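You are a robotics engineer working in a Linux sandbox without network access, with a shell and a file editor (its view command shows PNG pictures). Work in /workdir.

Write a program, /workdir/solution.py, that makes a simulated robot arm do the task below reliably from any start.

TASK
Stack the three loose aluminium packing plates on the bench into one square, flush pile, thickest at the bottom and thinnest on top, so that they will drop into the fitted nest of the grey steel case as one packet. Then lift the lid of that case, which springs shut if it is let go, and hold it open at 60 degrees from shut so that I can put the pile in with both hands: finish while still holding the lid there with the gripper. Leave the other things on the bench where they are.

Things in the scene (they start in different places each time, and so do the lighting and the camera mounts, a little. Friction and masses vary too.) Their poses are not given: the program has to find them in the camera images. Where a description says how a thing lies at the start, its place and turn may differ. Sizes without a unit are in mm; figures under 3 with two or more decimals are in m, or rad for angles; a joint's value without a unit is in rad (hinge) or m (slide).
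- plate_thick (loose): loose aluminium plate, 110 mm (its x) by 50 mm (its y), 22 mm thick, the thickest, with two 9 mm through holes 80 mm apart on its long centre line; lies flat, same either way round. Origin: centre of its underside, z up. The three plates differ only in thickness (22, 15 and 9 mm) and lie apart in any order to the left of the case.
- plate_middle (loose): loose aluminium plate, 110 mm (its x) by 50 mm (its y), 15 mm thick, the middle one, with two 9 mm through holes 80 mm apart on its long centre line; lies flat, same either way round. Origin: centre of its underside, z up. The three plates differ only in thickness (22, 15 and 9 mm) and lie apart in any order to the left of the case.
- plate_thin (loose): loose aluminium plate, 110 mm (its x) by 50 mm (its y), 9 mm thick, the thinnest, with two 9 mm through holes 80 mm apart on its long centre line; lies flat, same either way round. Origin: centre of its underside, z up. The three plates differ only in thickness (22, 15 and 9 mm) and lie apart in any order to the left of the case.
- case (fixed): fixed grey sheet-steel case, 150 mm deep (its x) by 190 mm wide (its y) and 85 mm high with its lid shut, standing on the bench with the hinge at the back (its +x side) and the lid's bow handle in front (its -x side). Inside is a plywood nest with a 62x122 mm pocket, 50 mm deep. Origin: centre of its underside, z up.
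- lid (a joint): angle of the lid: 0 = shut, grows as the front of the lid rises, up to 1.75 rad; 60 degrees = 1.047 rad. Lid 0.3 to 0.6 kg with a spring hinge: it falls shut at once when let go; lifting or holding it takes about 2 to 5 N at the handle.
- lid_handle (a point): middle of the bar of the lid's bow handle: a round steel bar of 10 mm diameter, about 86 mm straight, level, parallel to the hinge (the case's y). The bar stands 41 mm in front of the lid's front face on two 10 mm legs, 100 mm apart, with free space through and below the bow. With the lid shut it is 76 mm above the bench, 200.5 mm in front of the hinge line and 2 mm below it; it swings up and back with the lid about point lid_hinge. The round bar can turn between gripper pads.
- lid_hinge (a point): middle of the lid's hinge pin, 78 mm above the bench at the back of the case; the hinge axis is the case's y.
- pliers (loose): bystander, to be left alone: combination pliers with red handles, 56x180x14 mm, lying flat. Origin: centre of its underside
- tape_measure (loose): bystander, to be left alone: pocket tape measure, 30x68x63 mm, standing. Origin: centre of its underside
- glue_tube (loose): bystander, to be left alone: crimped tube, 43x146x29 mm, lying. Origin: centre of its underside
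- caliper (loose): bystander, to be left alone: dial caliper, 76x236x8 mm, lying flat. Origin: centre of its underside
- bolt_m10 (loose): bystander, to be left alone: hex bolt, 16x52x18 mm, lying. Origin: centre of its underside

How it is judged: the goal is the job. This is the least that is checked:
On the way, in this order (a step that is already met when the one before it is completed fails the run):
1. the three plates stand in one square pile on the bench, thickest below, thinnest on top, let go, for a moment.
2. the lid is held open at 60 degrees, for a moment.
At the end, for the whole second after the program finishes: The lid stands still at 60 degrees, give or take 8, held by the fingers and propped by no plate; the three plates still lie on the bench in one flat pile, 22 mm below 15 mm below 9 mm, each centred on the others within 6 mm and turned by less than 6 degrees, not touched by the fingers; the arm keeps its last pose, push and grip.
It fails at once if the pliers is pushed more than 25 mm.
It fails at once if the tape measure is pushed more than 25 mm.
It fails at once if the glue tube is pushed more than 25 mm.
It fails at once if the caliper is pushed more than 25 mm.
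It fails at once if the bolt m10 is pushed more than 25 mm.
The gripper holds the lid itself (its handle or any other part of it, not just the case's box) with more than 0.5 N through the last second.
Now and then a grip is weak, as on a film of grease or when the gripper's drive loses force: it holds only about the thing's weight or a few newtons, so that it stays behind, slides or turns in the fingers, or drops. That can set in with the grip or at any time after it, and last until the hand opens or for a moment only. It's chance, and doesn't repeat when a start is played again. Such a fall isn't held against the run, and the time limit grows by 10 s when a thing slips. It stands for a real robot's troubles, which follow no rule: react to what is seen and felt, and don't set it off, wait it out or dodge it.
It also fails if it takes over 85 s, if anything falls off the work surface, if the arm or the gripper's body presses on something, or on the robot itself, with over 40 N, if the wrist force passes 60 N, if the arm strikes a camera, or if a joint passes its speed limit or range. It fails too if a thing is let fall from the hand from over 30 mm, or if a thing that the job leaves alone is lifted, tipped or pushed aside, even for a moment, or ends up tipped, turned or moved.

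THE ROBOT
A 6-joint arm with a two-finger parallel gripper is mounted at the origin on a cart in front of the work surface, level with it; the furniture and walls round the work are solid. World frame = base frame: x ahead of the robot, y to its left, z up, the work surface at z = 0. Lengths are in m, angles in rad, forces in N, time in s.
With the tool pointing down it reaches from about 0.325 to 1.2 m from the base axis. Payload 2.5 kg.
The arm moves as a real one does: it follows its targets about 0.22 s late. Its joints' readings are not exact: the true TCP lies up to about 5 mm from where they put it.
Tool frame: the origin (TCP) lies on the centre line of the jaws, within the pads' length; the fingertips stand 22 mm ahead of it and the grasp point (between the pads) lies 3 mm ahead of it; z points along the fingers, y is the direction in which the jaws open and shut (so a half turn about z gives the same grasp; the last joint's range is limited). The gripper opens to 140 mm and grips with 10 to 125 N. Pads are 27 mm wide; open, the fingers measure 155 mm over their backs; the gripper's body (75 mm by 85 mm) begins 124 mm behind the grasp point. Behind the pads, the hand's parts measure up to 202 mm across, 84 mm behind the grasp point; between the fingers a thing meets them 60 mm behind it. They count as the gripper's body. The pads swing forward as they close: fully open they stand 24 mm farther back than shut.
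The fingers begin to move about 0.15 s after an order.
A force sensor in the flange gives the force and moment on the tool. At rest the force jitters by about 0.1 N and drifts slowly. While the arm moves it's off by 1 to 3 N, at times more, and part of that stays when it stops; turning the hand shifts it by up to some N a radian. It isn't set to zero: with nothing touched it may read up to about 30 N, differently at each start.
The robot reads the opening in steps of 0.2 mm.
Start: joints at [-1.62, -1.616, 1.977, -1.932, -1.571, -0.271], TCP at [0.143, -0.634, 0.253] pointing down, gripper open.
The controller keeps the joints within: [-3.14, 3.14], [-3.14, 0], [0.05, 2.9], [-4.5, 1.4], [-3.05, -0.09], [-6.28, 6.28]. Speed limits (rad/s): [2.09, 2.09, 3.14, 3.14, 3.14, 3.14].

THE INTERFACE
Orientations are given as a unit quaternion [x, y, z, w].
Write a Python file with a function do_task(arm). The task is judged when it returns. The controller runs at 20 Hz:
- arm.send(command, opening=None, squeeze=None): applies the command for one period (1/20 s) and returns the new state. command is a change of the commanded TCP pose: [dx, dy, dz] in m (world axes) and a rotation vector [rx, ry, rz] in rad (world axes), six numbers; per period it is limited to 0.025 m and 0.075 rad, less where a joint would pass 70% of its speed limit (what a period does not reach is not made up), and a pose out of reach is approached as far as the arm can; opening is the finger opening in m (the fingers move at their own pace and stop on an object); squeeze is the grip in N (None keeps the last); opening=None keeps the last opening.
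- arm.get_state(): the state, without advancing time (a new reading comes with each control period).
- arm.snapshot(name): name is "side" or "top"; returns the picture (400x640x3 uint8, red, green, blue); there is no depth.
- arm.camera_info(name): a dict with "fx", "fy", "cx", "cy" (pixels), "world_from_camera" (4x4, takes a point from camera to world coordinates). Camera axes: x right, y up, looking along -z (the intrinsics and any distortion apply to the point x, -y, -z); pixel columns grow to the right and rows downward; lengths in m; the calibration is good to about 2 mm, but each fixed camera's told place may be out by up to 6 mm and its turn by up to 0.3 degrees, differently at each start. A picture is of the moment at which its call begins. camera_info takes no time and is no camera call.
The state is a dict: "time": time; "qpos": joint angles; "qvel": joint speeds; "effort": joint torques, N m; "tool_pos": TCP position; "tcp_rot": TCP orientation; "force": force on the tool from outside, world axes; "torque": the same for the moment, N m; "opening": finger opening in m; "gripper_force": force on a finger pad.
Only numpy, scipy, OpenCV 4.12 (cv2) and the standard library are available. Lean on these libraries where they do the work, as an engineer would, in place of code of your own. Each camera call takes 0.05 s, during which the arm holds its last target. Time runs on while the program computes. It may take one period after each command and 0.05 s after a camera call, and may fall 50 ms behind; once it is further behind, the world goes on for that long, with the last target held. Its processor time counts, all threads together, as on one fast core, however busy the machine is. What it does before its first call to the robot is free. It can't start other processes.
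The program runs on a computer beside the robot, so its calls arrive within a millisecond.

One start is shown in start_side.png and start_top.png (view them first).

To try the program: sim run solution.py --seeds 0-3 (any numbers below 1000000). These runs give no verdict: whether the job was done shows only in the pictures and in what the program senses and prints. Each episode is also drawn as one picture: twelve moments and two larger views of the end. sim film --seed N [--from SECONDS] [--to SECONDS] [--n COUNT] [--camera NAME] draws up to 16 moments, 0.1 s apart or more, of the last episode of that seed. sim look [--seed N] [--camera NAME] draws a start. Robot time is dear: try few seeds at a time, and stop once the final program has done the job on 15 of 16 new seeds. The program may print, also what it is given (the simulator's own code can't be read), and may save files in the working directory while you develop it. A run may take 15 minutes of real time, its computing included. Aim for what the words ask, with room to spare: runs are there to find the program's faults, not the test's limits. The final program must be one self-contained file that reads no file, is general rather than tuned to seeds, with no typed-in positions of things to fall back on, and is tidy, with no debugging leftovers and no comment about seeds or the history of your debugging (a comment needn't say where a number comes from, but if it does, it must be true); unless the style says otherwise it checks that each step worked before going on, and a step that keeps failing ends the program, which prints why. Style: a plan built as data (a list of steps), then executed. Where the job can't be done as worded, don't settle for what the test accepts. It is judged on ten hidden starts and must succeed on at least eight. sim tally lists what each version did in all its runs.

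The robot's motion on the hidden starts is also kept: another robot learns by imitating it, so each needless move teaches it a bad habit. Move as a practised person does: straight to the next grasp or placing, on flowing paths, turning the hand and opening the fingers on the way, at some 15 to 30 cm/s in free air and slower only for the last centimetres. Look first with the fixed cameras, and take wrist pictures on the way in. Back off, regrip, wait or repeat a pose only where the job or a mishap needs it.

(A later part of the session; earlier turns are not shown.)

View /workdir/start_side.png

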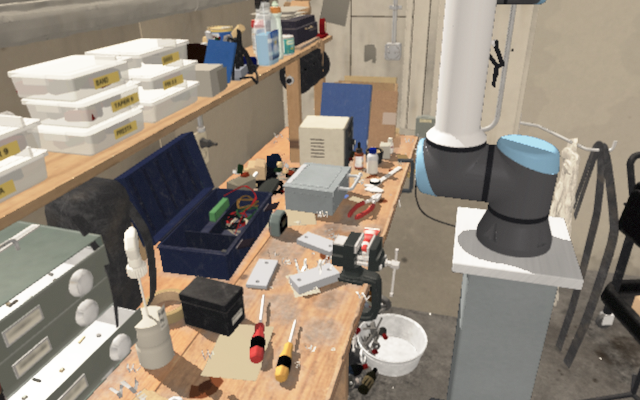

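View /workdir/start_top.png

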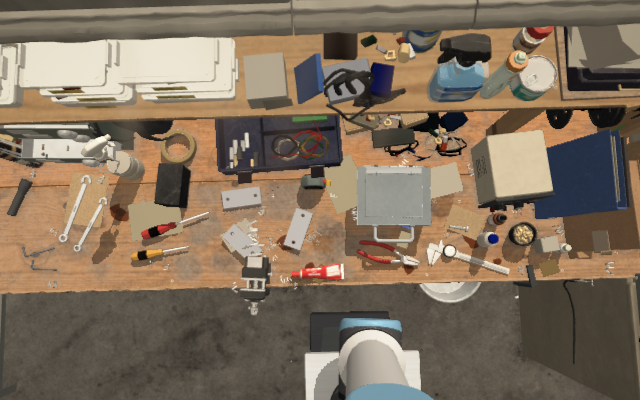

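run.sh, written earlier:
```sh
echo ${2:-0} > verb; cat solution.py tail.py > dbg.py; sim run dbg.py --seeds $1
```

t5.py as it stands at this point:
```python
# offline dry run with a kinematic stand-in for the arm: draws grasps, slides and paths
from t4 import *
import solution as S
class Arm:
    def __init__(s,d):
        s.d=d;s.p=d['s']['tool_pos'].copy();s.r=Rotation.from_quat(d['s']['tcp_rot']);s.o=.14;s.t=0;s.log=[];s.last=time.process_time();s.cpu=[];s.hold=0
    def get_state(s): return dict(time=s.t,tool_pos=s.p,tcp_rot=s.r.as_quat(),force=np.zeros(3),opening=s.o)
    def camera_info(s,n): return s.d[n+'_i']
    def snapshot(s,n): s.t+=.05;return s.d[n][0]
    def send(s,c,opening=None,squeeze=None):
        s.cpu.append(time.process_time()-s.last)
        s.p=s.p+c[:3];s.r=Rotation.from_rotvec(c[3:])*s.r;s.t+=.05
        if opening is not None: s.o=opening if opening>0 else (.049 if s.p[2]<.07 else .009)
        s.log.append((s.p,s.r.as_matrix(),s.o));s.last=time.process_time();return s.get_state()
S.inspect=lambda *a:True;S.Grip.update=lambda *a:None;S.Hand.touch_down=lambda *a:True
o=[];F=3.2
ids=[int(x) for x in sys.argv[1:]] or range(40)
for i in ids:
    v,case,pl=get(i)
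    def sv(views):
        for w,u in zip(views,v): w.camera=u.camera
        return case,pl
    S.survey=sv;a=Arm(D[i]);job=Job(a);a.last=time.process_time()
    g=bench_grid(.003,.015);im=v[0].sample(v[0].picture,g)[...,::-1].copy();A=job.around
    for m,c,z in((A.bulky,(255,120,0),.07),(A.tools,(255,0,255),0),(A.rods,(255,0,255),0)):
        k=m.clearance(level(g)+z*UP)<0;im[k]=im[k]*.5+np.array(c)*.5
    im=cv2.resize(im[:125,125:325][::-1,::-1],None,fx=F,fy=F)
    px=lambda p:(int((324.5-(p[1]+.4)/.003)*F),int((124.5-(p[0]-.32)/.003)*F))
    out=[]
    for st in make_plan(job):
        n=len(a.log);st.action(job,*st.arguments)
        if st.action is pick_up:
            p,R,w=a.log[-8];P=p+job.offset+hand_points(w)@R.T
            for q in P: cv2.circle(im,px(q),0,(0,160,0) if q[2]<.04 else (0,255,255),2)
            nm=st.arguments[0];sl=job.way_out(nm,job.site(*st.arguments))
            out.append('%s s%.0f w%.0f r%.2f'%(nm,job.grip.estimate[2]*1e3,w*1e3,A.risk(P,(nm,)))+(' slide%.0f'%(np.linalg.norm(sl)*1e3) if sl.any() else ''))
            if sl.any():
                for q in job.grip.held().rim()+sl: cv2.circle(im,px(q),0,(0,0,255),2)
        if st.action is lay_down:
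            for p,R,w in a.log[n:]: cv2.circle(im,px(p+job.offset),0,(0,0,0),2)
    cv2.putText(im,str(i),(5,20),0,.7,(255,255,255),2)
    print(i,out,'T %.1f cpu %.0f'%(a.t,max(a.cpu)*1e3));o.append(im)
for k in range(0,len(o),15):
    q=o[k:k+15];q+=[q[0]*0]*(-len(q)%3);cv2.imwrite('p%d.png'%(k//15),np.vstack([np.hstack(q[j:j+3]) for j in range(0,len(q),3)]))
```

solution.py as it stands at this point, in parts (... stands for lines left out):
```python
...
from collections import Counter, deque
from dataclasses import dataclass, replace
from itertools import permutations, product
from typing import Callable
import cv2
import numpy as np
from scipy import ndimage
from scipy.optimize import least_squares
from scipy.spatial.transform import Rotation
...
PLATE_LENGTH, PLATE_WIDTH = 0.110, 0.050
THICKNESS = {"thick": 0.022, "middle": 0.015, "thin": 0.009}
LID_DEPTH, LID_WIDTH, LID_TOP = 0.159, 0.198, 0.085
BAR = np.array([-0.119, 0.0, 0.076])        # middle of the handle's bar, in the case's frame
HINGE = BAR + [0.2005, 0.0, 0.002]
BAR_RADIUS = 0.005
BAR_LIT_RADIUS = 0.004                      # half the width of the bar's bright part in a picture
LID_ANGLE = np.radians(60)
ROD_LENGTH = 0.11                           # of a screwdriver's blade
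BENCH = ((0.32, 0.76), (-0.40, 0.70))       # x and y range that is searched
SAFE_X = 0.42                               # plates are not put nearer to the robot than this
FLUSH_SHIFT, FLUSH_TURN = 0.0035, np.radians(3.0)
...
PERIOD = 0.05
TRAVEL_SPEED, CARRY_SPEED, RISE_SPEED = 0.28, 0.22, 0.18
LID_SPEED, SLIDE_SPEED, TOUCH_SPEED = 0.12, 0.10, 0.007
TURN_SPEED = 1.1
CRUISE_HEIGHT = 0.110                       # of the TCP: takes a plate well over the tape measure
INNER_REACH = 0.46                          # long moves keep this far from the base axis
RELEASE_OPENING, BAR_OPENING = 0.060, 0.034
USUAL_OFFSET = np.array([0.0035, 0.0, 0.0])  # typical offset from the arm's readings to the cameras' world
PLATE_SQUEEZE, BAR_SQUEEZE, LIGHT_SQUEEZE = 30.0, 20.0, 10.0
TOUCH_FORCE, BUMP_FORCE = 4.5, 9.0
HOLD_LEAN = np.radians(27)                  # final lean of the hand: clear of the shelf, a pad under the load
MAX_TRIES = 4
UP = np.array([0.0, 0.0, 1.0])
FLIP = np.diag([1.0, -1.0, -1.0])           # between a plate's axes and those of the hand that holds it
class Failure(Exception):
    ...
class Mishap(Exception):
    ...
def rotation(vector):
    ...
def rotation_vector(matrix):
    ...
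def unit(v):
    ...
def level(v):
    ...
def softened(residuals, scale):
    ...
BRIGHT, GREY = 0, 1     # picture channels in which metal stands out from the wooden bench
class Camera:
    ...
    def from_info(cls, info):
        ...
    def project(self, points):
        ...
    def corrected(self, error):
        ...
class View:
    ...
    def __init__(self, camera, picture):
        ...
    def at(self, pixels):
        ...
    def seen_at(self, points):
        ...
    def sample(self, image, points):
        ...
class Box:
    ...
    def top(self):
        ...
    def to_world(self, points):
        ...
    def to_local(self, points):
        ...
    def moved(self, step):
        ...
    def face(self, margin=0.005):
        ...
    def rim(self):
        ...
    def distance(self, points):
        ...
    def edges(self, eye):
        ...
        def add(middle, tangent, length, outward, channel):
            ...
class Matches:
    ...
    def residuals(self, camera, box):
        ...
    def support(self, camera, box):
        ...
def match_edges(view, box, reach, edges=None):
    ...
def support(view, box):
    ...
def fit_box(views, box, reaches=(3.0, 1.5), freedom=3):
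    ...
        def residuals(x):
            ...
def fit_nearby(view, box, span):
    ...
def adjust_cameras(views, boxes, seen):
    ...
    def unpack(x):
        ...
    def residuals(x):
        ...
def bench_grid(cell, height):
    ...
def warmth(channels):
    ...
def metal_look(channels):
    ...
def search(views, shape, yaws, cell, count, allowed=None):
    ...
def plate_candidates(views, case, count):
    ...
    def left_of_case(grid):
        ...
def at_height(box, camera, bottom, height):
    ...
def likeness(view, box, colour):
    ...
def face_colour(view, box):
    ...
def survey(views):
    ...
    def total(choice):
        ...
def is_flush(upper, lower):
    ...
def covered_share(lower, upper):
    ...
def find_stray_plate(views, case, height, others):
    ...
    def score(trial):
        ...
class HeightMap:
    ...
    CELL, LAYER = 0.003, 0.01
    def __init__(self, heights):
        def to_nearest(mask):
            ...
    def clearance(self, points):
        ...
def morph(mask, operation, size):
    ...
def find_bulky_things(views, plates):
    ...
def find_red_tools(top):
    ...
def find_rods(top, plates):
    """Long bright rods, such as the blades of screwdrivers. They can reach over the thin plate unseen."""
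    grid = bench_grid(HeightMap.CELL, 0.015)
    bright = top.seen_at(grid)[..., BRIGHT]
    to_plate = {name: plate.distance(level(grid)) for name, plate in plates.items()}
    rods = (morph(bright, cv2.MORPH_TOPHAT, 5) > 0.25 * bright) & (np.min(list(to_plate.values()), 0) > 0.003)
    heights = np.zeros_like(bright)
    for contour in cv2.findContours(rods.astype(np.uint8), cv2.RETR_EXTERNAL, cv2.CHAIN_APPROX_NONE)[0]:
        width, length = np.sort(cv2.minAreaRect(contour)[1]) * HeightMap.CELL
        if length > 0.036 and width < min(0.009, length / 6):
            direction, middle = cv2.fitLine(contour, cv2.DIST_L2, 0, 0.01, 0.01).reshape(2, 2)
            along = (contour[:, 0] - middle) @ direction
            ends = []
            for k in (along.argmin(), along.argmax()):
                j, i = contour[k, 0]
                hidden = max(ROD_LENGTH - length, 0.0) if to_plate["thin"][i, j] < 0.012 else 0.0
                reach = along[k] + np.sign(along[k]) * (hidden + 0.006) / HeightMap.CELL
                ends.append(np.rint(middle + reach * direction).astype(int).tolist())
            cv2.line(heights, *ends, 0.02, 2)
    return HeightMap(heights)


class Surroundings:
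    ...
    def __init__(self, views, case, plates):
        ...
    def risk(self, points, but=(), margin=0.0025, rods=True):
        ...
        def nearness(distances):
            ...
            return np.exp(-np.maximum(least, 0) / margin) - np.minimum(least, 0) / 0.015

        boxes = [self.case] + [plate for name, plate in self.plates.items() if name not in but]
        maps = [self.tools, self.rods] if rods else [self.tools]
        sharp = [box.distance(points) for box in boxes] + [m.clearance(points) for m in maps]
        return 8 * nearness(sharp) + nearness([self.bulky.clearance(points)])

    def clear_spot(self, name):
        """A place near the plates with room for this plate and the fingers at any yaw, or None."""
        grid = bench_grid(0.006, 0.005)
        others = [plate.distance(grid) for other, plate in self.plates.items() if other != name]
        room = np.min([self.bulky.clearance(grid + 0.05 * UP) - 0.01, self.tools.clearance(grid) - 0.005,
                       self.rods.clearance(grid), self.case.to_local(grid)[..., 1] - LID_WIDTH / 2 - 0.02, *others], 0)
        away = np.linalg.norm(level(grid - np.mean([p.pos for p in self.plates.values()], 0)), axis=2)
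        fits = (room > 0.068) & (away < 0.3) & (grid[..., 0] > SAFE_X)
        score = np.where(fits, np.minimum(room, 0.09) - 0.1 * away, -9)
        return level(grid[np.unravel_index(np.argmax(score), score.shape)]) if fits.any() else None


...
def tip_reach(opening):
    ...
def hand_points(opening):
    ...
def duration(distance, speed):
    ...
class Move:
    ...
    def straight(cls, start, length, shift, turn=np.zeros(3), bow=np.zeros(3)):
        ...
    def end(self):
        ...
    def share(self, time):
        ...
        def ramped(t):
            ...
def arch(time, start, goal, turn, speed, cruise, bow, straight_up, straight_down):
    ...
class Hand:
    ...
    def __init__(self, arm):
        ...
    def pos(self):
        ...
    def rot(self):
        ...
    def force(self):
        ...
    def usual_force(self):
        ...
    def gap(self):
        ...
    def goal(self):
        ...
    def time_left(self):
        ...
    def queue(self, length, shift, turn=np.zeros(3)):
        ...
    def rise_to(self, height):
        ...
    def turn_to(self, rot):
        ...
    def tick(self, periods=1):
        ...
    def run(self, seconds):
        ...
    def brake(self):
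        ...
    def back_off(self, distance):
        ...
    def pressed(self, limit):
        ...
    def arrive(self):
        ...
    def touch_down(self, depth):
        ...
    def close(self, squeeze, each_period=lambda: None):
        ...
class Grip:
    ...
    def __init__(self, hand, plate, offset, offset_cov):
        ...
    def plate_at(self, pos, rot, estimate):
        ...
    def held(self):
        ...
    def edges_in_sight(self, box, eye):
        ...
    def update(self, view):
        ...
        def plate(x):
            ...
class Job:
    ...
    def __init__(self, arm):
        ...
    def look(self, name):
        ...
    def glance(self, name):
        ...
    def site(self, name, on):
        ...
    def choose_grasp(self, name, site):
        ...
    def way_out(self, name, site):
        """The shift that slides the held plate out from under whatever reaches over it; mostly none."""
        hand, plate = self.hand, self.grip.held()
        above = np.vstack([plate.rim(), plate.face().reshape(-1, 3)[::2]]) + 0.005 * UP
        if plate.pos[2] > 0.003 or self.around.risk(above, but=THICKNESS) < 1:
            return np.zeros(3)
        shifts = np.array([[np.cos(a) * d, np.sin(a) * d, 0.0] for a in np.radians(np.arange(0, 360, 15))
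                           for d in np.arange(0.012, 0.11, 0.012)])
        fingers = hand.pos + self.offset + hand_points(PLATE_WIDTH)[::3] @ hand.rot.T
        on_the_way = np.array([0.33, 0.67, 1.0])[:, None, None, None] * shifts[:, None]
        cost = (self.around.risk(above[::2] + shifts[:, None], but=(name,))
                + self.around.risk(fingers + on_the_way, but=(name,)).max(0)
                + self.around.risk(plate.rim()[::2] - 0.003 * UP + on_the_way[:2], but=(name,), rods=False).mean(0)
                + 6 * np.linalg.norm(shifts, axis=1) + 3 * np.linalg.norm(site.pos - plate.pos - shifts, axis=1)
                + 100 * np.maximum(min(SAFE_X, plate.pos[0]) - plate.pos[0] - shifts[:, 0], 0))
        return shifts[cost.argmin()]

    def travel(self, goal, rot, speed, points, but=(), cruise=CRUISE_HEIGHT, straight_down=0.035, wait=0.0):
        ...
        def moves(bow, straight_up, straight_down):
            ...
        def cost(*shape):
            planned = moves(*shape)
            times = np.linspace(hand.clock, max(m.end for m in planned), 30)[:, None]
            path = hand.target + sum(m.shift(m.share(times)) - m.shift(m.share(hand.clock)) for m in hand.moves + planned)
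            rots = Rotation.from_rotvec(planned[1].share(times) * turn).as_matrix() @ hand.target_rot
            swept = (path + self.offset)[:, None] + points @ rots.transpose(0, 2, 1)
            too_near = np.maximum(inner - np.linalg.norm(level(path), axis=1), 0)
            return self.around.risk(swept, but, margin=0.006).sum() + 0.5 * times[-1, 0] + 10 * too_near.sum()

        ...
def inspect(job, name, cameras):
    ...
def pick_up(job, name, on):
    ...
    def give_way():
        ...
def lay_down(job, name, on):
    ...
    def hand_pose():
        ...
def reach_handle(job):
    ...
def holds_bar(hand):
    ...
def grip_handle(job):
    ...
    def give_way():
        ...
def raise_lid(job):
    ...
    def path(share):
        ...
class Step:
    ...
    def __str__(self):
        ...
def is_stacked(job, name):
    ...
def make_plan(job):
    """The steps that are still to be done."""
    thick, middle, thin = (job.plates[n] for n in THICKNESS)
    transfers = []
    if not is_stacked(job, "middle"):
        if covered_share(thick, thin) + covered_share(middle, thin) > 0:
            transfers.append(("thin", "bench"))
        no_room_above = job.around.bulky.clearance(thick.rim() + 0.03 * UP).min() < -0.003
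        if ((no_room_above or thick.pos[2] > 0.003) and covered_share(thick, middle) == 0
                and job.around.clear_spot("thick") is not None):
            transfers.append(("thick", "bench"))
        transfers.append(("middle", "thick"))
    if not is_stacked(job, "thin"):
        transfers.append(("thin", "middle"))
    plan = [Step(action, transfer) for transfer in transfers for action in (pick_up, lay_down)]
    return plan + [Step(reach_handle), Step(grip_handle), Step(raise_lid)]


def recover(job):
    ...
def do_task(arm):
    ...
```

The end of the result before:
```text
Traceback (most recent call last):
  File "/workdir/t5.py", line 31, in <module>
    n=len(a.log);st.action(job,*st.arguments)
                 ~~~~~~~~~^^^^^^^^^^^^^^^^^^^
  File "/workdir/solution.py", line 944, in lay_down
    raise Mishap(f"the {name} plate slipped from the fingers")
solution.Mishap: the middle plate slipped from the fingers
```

```bash
cd /workdir; wc -l solution.py; grep -c '^class Job' solution.py; sed -i 's/(.049 if s.p\[2\]<.07 else .009)/min(s.o,.049 if s.o>.04 else .009)/' t5.py; OMP_NUM_THREADS=1 OPENBLAS_NUM_THREADS=1 python3 t5.py
```

```text
1118 solution.py
1
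0 ['middle s-0 w74 r0.00', 'thin s-0 w75 r0.00'] T 18.2 cpu 41
1 ['middle s-36 w68 r1.60 slide24', 'thin s-0 w75 r0.00'] T 21.5 cpu 56
2 ['middle s32 w74 r0.01', 'thin s-0 w75 r0.00 slide24'] T 21.8 cpu 55
3 ['middle s-28 w74 r0.05', 'thin s-28 w75 r0.00'] T 21.0 cpu 41
4 ['middle s0 w74 r0.00', 'thin s0 w75 r0.00'] T 19.5 cpu 41
5 ['middle s-0 w74 r0.00', 'thin s-0 w75 r0.00'] T 19.5 cpu 42
6 ['middle s0 w74 r0.00', 'thin s-12 w75 r0.02 slide60'] T 20.1 cpu 55
7 ['middle s-0 w74 r0.00', 'thin s-0 w75 r0.00'] T 20.3 cpu 26
8 ['middle s0 w74 r0.00', 'thin s-0 w75 r0.00'] T 20.3 cpu 25
9 ['middle s36 w74 r1.40 slide60', 'thin s-0 w75 r0.00'] T 20.5 cpu 31
10 ['middle s28 w74 r0.00', 'thin s28 w75 r0.00'] T 19.5 cpu 25
11 ['middle s-0 w74 r0.00', 'thin s-0 w75 r0.00'] T 18.4 cpu 25
12 ['middle s-0 w74 r0.00 slide108', 'thin s-0 w75 r0.00'] T 21.5 cpu 35
13 ['middle s-0 w74 r0.00', 'thin s-0 w75 r0.00'] T 21.0 cpu 29
14 ['middle s8 w68 r0.07', 'thin s4 w75 r0.00 slide24'] T 21.4 cpu 34
15 ['middle s-28 w68 r0.55', 'thin s-24 w75 r0.11 slide96'] T 21.9 cpu 35
16 ['middle s-0 w74 r0.00', 'thin s0 w75 r0.00'] T 21.4 cpu 28
17 ['middle s0 w74 r0.00', 'thin s-20 w69 r1.24 slide60'] T 22.5 cpu 38
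18 ['middle s16 w68 r1.88', 'thin s-4 w75 r0.00'] T 20.1 cpu 35
19 ['middle s36 w68 r0.28', 'thin s-0 w75 r0.00 slide12'] T 20.9 cpu 41
20 ['middle s0 w74 r0.00 slide12', 'thin s-0 w75 r0.00'] T 21.2 cpu 46
21 ['middle s-28 w74 r0.13 slide36', 'thin s-36 w75 r0.02'] T 20.4 cpu 50
22 ['middle s8 w74 r0.09', 'thin s28 w75 r0.01'] T 20.2 cpu 34
23 ['middle s-0 w74 r0.00', 'thin s0 w75 r0.00'] T 19.7 cpu 24
24 ['middle s-8 w68 r0.09 slide48', 'thin s20 w75 r0.01'] T 20.8 cpu 33
25 ['middle s-0 w74 r0.00', 'thin s0 w75 r0.00'] T 19.5 cpu 23
26 ['middle s-12 w74 r0.03', 'thin s36 w75 r0.02 slide48'] T 20.6 cpu 34
27 ['middle s0 w74 r0.00 slide12', 'thin s-0 w75 r0.00'] T 20.7 cpu 34
28 ['thick s-16 w74 r0.02 slide48', 'middle s0 w75 r0.00 slide12', 'thin s4 w76 r0.00'] T 27.0 cpu 44
29 ['middle s0 w74 r0.00', 'thin s-0 w75 r0.00'] T 19.0 cpu 24
30 ['middle s-12 w74 r0.01', 'thin s0 w75 r0.00'] T 20.5 cpu 26
31 ['middle s-4 w74 r0.02 slide60', 'thin s0 w75 r0.00'] T 19.8 cpu 35
32 ['middle s0 w74 r0.00', 'thin s-0 w75 r0.00'] T 19.6 cpu 25
33 ['middle s8 w68 r0.07', 'thin s0 w75 r0.00'] T 18.6 cpu 25
34 ['middle s0 w74 r0.00', 'thin s-24 w75 r0.02 slide60'] T 21.6 cpu 36
35 ['middle s8 w74 r0.09', 'thin s0 w75 r0.00'] T 19.7 cpu 24
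36 ['middle s-0 w74 r0.00', 'thin s0 w75 r0.00'] T 17.8 cpu 25
37 ['middle s-4 w74 r0.01', 'thin s0 w75 r0.00'] T 18.8 cpu 26
38 ['middle s-36 w74 r0.09', 'thin s-16 w75 r0.01'] T 20.2 cpu 32
39 ['middle s-0 w74 r0.00', 'thin s-0 w75 r0.00'] T 21.1 cpu 24
```

View /workdir/p0.png

View /workdir/p1.png

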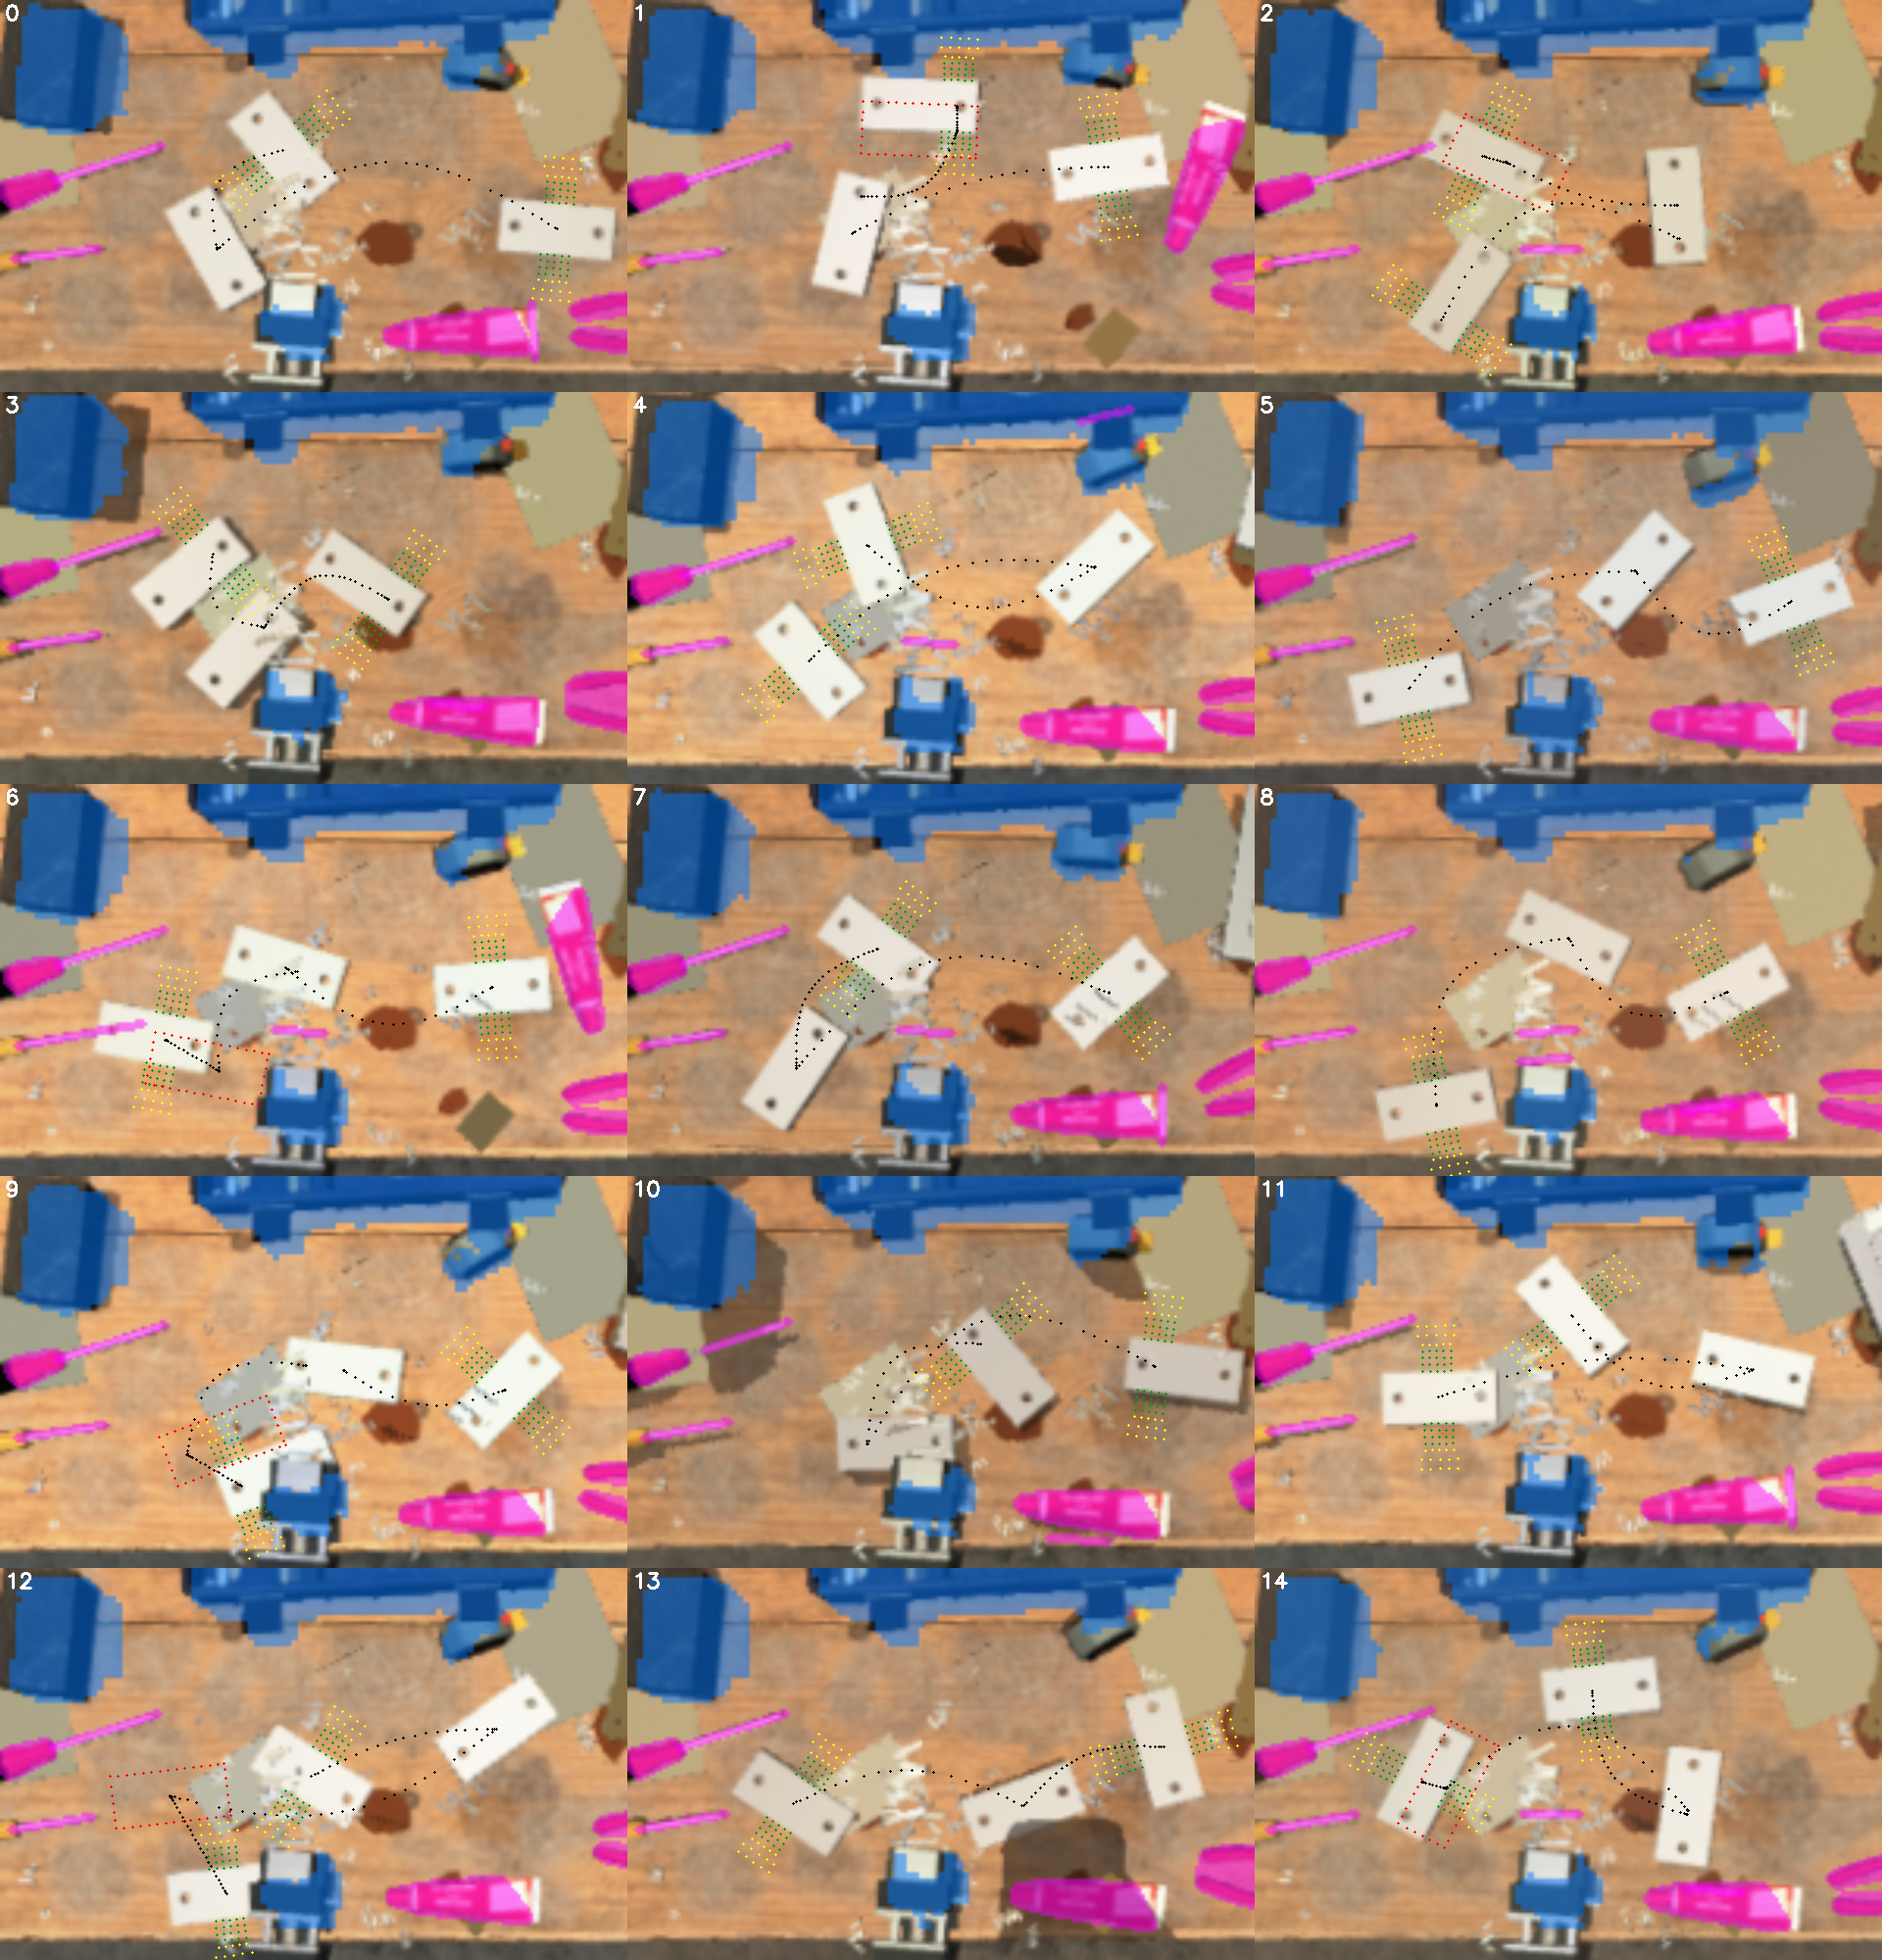

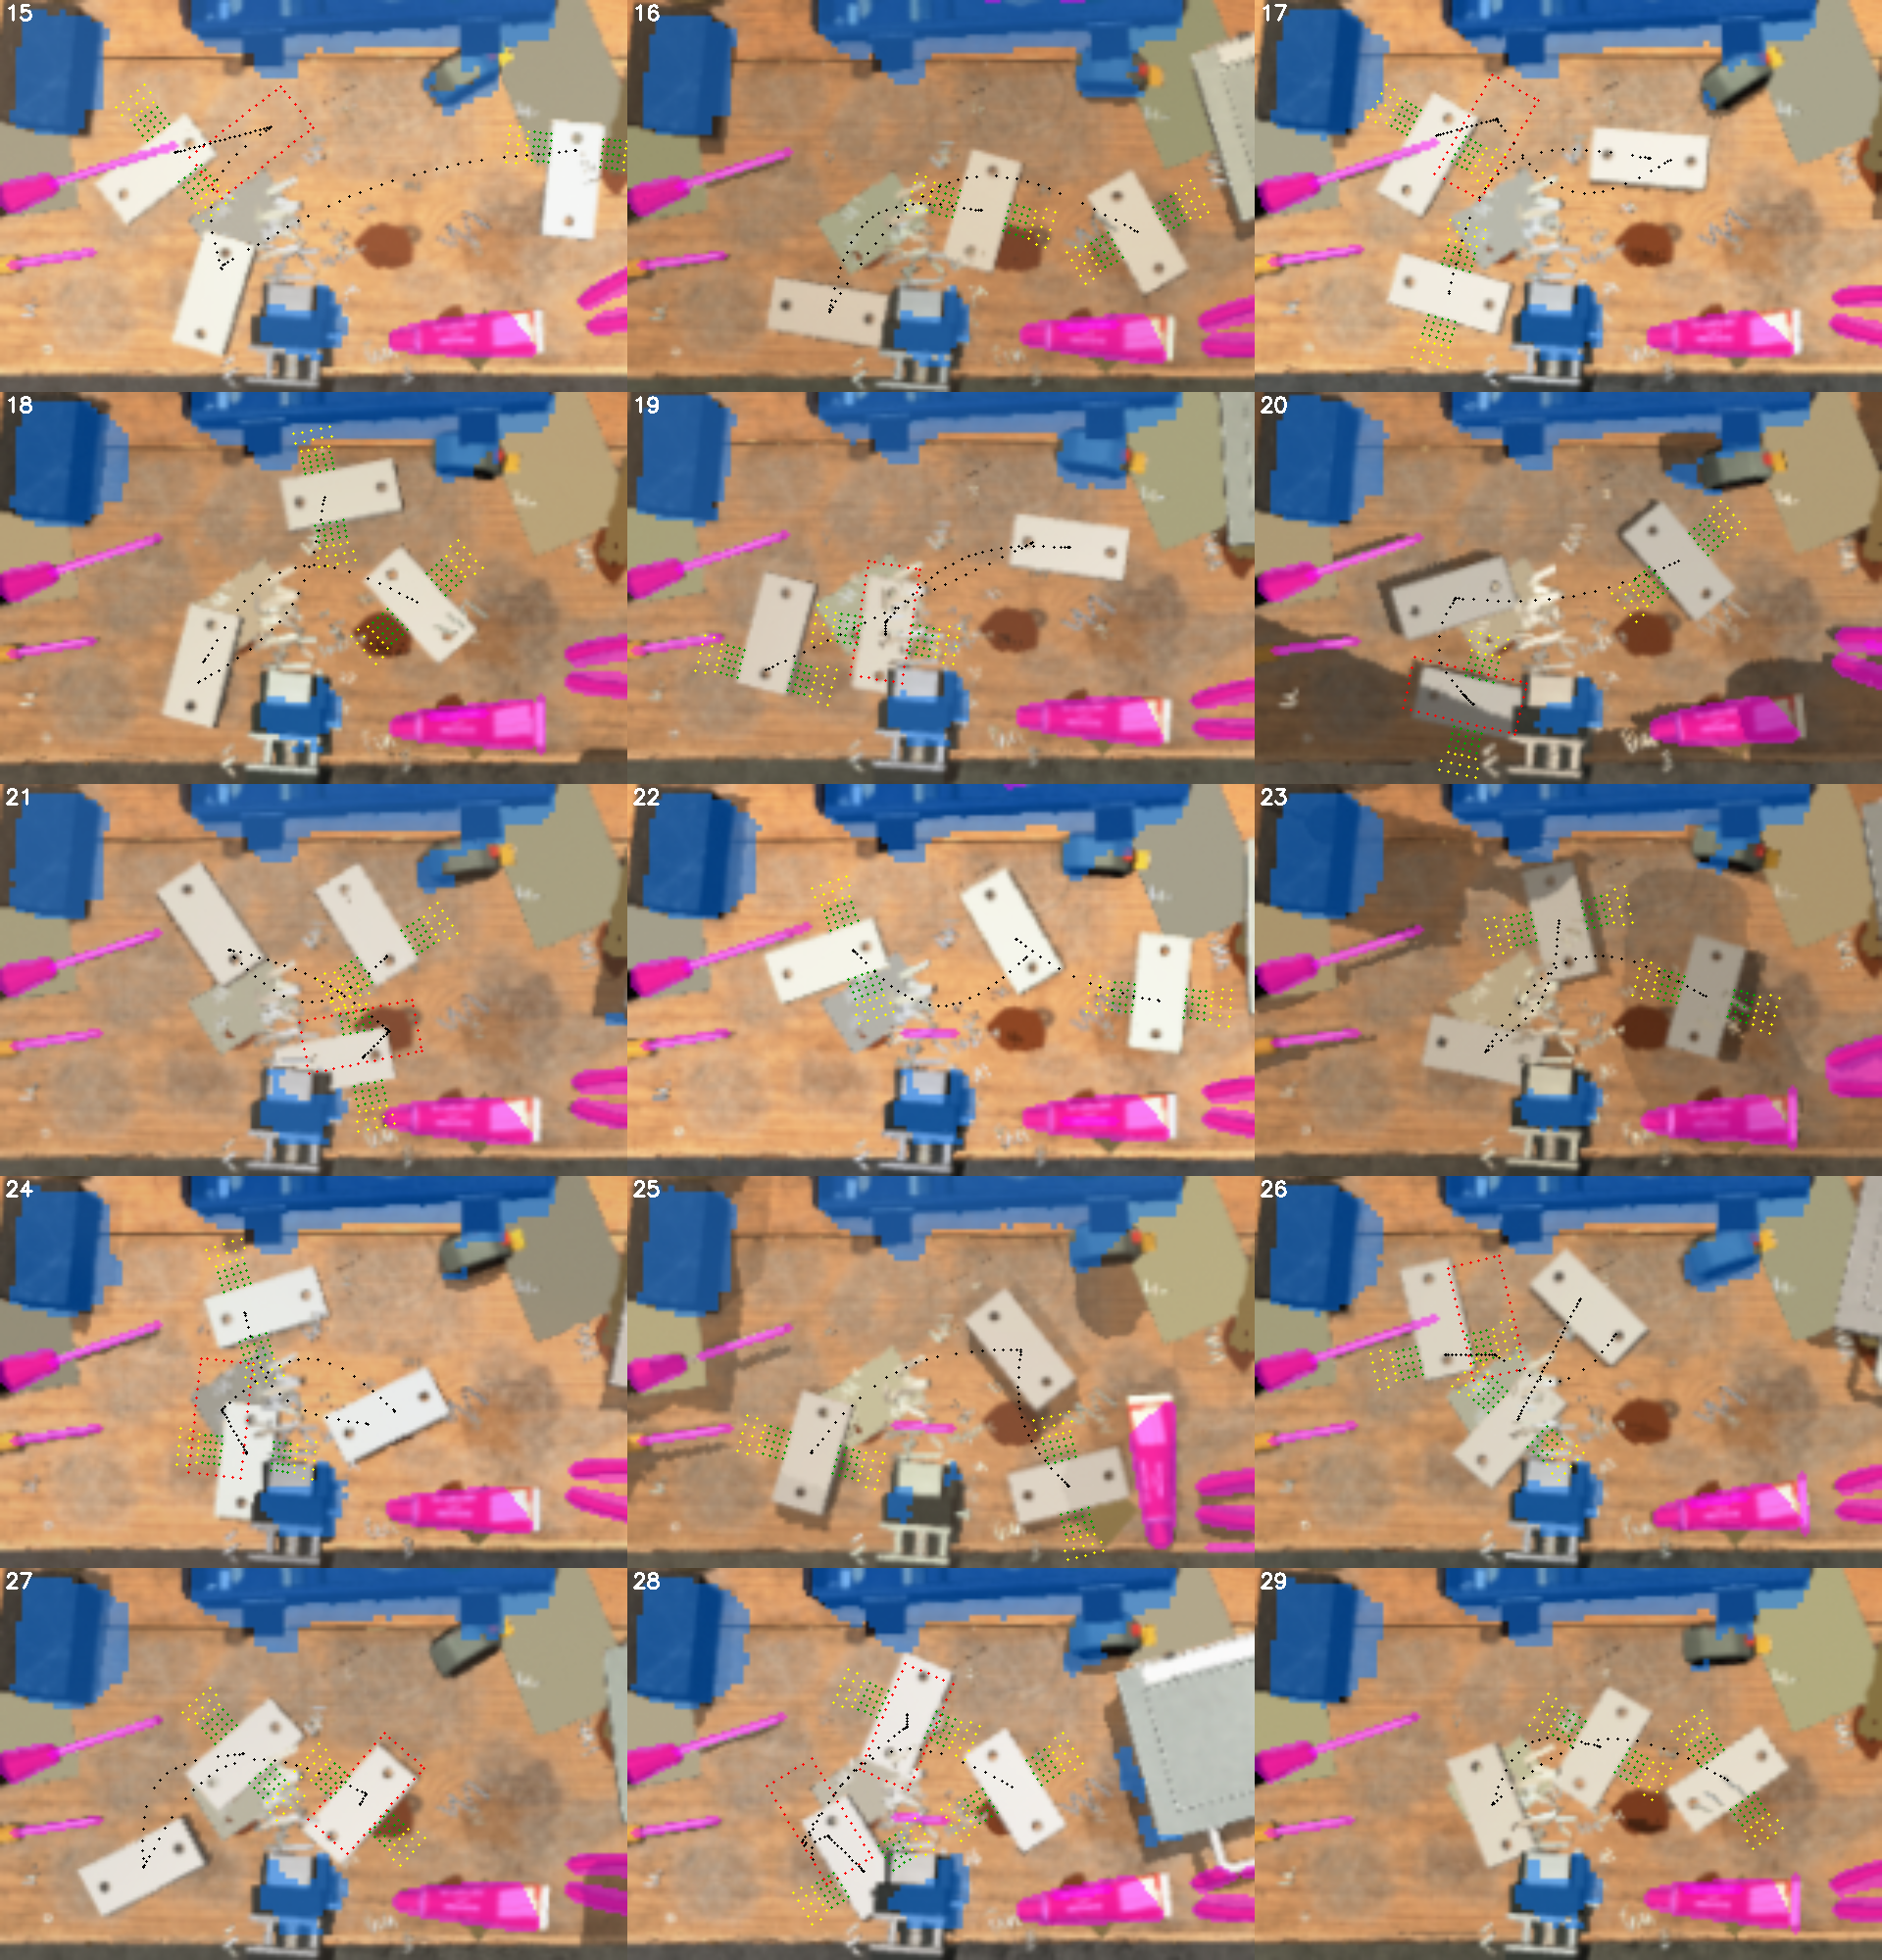

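```bash
cd /workdir; python3 - <<'E'
s=open('solution.py').read()
s=s.replace("length > 0.036 and width < min(0.009, length / 6)","length > 0.045 and width < 0.009")
s=s.replace('''            return self.around.risk(swept, but, margin=0.006).sum() + 0.5 * times[-1, 0] + 10 * too_near.sum()''','''            effort = 0.5 * times[-1, 0] + 20 * np.linalg.norm(np.diff(path, axis=0), axis=1).sum()
            return self.around.risk(swept, but, margin=0.005).sum() + effort + 10 * too_near.sum()''')
s=s.replace('''        if plate.pos[2] > 0.003 or self.around.risk(above, but=THICKNESS) < 1:
''','''        if plate.pos[2] > 0.003 or not self.around.reaches_over(plate):
''')
s=s.replace('''    def clear_spot(self, name):
        """A place''','''    def reaches_over(self, plate):
        """Whether something would stop the plate from being lifted straight up."""
        return (self.bulky.clearance(plate.rim() + 0.03 * UP).min() < -0.004
                or self.rods.clearance(plate.rim() + 0.005 * UP).min() < 0.002)

    def clear_spot(self, name):
        """A place''')
s=s.replace('''        no_room_above = job.around.bulky.clearance(thick.rim() + 0.03 * UP).min() < -0.003
        if ((no_room_above or thick.pos[2] > 0.003) and covered_share(thick, middle) == 0
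                and job.around.clear_spot("thick") is not None):
''','''        bad_site = job.around.reaches_over(thick) or thick.pos[2] > 0.003
        if bad_site and covered_share(thick, middle) == 0 and job.around.clear_spot("thick") is not None:
''')
open('solution.py','w').write(s)
import pickle,numpy as np
from solution import *
d=pickle.load(open('logs/568_204.pkl','rb'));C=[Camera(**d['cams'][n]) for n in('top','side')]
for t,sd in (((360,780),(1170,962)),((476,862),(1285,930)),((548,860),(1322,890))):
    uv=[np.array([160+t[0]/6-.5,150+(t[1]-720)/6-.5]),np.array([200+(sd[0]-960)/6-.5,200+(sd[1]-720)/6-.5])]
    r=least_squares(lambda p:np.concatenate([c.project(p)-u for c,u in zip(C,uv)]),[.6,.3,.05]);print(r.x,r.fun)
E
OMP_NUM_THREADS=1 OPENBLAS_NUM_THREADS=1 python3 t5.py | grep -v 's-\?0 w74 r0.00., .thin s-\?0 w75 r0.00.]'; sh run.sh 2-5
```

```text
[0.65727454 0.37771443 0.08014271] [ 0.54604796  1.38555678 -1.25028108 -0.26632077]
[0.62597609 0.32825136 0.0721415 ] [-0.31649437 -0.85957856  0.7937305   0.14970864]
[0.62558741 0.29465613 0.0725227 ] [-0.21058678 -0.58140996  0.5492202   0.10047179]
1 ['middle s-36 w68 r1.60', 'thin s-0 w75 r0.00'] T 20.2 cpu 39
2 ['middle s32 w74 r0.01', 'thin s-0 w75 r0.00 slide24'] T 20.4 cpu 54
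3 ['middle s-28 w74 r0.05', 'thin s-28 w75 r0.00'] T 19.0 cpu 40
6 ['middle s-0 w74 r0.00', 'thin s-12 w75 r0.02 slide60'] T 19.1 cpu 49
9 ['middle s36 w74 r1.40 slide60', 'thin s-0 w75 r0.00'] T 19.6 cpu 57
10 ['middle s28 w74 r0.00', 'thin s28 w75 r0.00'] T 17.6 cpu 40
12 ['middle s-0 w74 r0.00 slide108', 'thin s0 w75 r0.00'] T 21.0 cpu 56
14 ['middle s8 w68 r0.07', 'thin s4 w75 r0.00 slide24'] T 19.7 cpu 57
15 ['middle s-28 w68 r0.55', 'thin s-24 w75 r0.11 slide96'] T 21.7 cpu 33
17 ['middle s0 w74 r0.00', 'thin s-20 w69 r1.24 slide60'] T 21.1 cpu 34
18 ['middle s16 w68 r1.88', 'thin s-4 w75 r0.00'] T 19.6 cpu 28
19 ['middle s36 w68 r0.28', 'thin s-0 w75 r0.00'] T 19.8 cpu 25
21 ['middle s-28 w74 r0.13 slide36', 'thin s-36 w75 r0.02'] T 18.7 cpu 33
22 ['middle s8 w74 r0.09', 'thin s28 w75 r0.01'] T 18.9 cpu 25
24 ['middle s-8 w68 r0.09 slide48', 'thin s20 w75 r0.01'] T 19.5 cpu 36
26 ['middle s-12 w74 r0.03', 'thin s36 w75 r0.02'] T 18.2 cpu 24
28 ['thick s-0 w74 r0.00 slide48', 'middle s-0 w75 r0.00', 'thin s4 w76 r0.00'] T 22.3 cpu 42
30 ['middle s-12 w74 r0.01', 'thin s-0 w75 r0.00'] T 18.8 cpu 26
31 ['middle s-4 w74 r0.02 slide60', 'thin s-0 w75 r0.00'] T 18.9 cpu 45
33 ['middle s8 w68 r0.07', 'thin s0 w75 r0.00'] T 18.2 cpu 32
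34 ['middle s0 w74 r0.00', 'thin s-24 w75 r0.02 slide60'] T 21.3 cpu 47
35 ['middle s8 w74 r0.09', 'thin s-0 w75 r0.00'] T 17.9 cpu 33
37 ['middle s-4 w74 r0.01', 'thin s-0 w75 r0.00'] T 17.5 cpu 33
38 ['middle s-36 w74 r0.09', 'thin s-16 w75 r0.01'] T 19.1 cpu 25
seed 2: ran (22.47 s, 0.57 s of it while the program computed)
  peaks (forces smoothed over 0.04 s; joint_speed as a share of its limit): {'wrist_N': 14.12, 'joint_speed': 0.31}
  printed:
          grasp shift -28 opening 74
      0.7-  5.9 pick_up middle thick Fmax 12 gap 49.1
      5.9-  9.0 lay_down middle thick Fmax 14 gap 60.0 off [7.  3.3] err [-2.4  1.2 22. ]
          grasp shift -24 opening 75
      9.0- 11.7 pick_up thin middle Fmax 13 gap 48.1
     11.7- 15.3 lay_down thin middle Fmax 13 gap 60.0 off [8.8 2.1] err [-1.2  1.1 37. ]
     15.3- 17.9 reach_handle Fmax 4 gap 34.0
     17.9- 18.4 grip_handle Fmax 3 gap 9.2
     18.4- 21.1 raise_lid Fmax 14 gap 8.6
    The plates are stacked and the lid is held open.
    final thin vs thick [-2.   0.7 37. ] 0.90; final thin vs thick [-2.1  0.5 37. ] 0.85; middle [-2.2  1.  22. ] q3max 2.50
    log 556_143
seed 3: ran (24.17 s, 1.18 s of it while the program computed)
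  peaks (forces smoothed over 0.04 s; joint_speed as a share of its limit): {'wrist_N': 13.9, 'joint_speed': 0.32}
  printed:
          grasp shift -36 opening 68
      1.3-  6.2 pick_up middle thick Fmax 10 gap 48.3
      6.2- 10.3 lay_down middle thick Fmax 11 gap 60.0 off [3.1 1.2] err [ 0.  0. 22.]
     10.3- 12.7 pick_up thin middle Fmax 13 gap 48.1
     12.7- 16.5 lay_down thin middle Fmax 14 gap 60.0 off [2.7 1.4] err [-0.5  0.3 37. ]
     16.5- 19.5 reach_handle Fmax 4 gap 34.0
     19.5- 20.1 grip_handle Fmax 9 gap 9.4
     20.1- 22.8 raise_lid Fmax 14 gap 8.6
    The plates are stacked and the lid is held open.
    final thin vs thick [-0.1  1.3 37. ] 0.95; final thin vs thick [-0.2  0.2 37. ] 0.82; middle [-0.9  0.7 22. ] q3max 2.44
    log 568_204
seed 4: ran (22.59 s, 0.79 s of it while the program computed)
  peaks (forces smoothed over 0.04 s; joint_speed as a share of its limit): {'wrist_N': 15.19, 'joint_speed': 0.32}
  printed:
      0.9-  6.1 pick_up middle thick Fmax 14 gap 48.3
      6.1-  9.4 lay_down middle thick Fmax 11 gap 60.0 off [ 2.4 -2.5] err [ 0.  0. 22.]
      9.4- 12.1 pick_up thin middle Fmax 11 gap 48.1
     12.1- 15.8 lay_down thin middle Fmax 16 gap 60.0 off [ 1.1 -2.6] err [ 0.6  0.8 37. ]
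     15.8- 17.9 reach_handle Fmax 4 gap 34.0
     17.9- 18.5 grip_handle Fmax 11 gap 9.4
     18.5- 21.2 raise_lid Fmax 14 gap 8.6
    The plates are stacked and the lid is held open.
    final thin vs thick [ 1.3  1.3 37. ] 0.94; final thin vs thick [ 1.5  0.8 37. ] 0.95; middle [ 1.1  1.6 22. ] q3max 2.44
    log 599_117
seed 5: ran (22.97 s, 0.92 s of it while the program computed)
  peaks (forces smoothed over 0.04 s; joint_speed as a share of its limit): {'wrist_N': 14.6, 'joint_speed': 0.3}
  printed:
      1.0-  5.4 pick_up middle thick Fmax 13 gap 48.3
      5.4-  9.5 lay_down middle thick Fmax 16 gap 60.0 off [ 2.9 -2.4] err [ 1.6 -0.2 22. ]
          grasp shift -12 opening 65
      9.5- 11.3 pick_up thin middle Fmax 12 gap 48.1
          slide [ -0. -60.   0.]
     11.3- 15.8 lay_down thin middle Fmax 16 gap 60.0 off [ 3.2 -2.3] err [ 1.  -0.3 37. ]
     15.8- 18.3 reach_handle Fmax 3 gap 34.0
     18.3- 18.9 grip_handle Fmax 12 gap 9.4
     18.9- 21.6 raise_lid Fmax 14 gap 8.6
    The plates are stacked and the lid is held open.
    final thin vs thick [ 1.4 -0.7 37. ] 0.92; final thin vs thick [ 1.1 -0.6 37. ] 0.94; middle [ 2.2 -0.6 22. ] q3max 2.49
    log 558_153
seed 2 drawn, picture: /workdir/pics/film_61_2.png
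seed 3 drawn, picture: /workdir/pics/film_61_3.png
seed 4 drawn, picture: /workdir/pics/film_61_4.png
seed 5 drawn, picture: /workdir/pics/film_61_5.png
4 run
```

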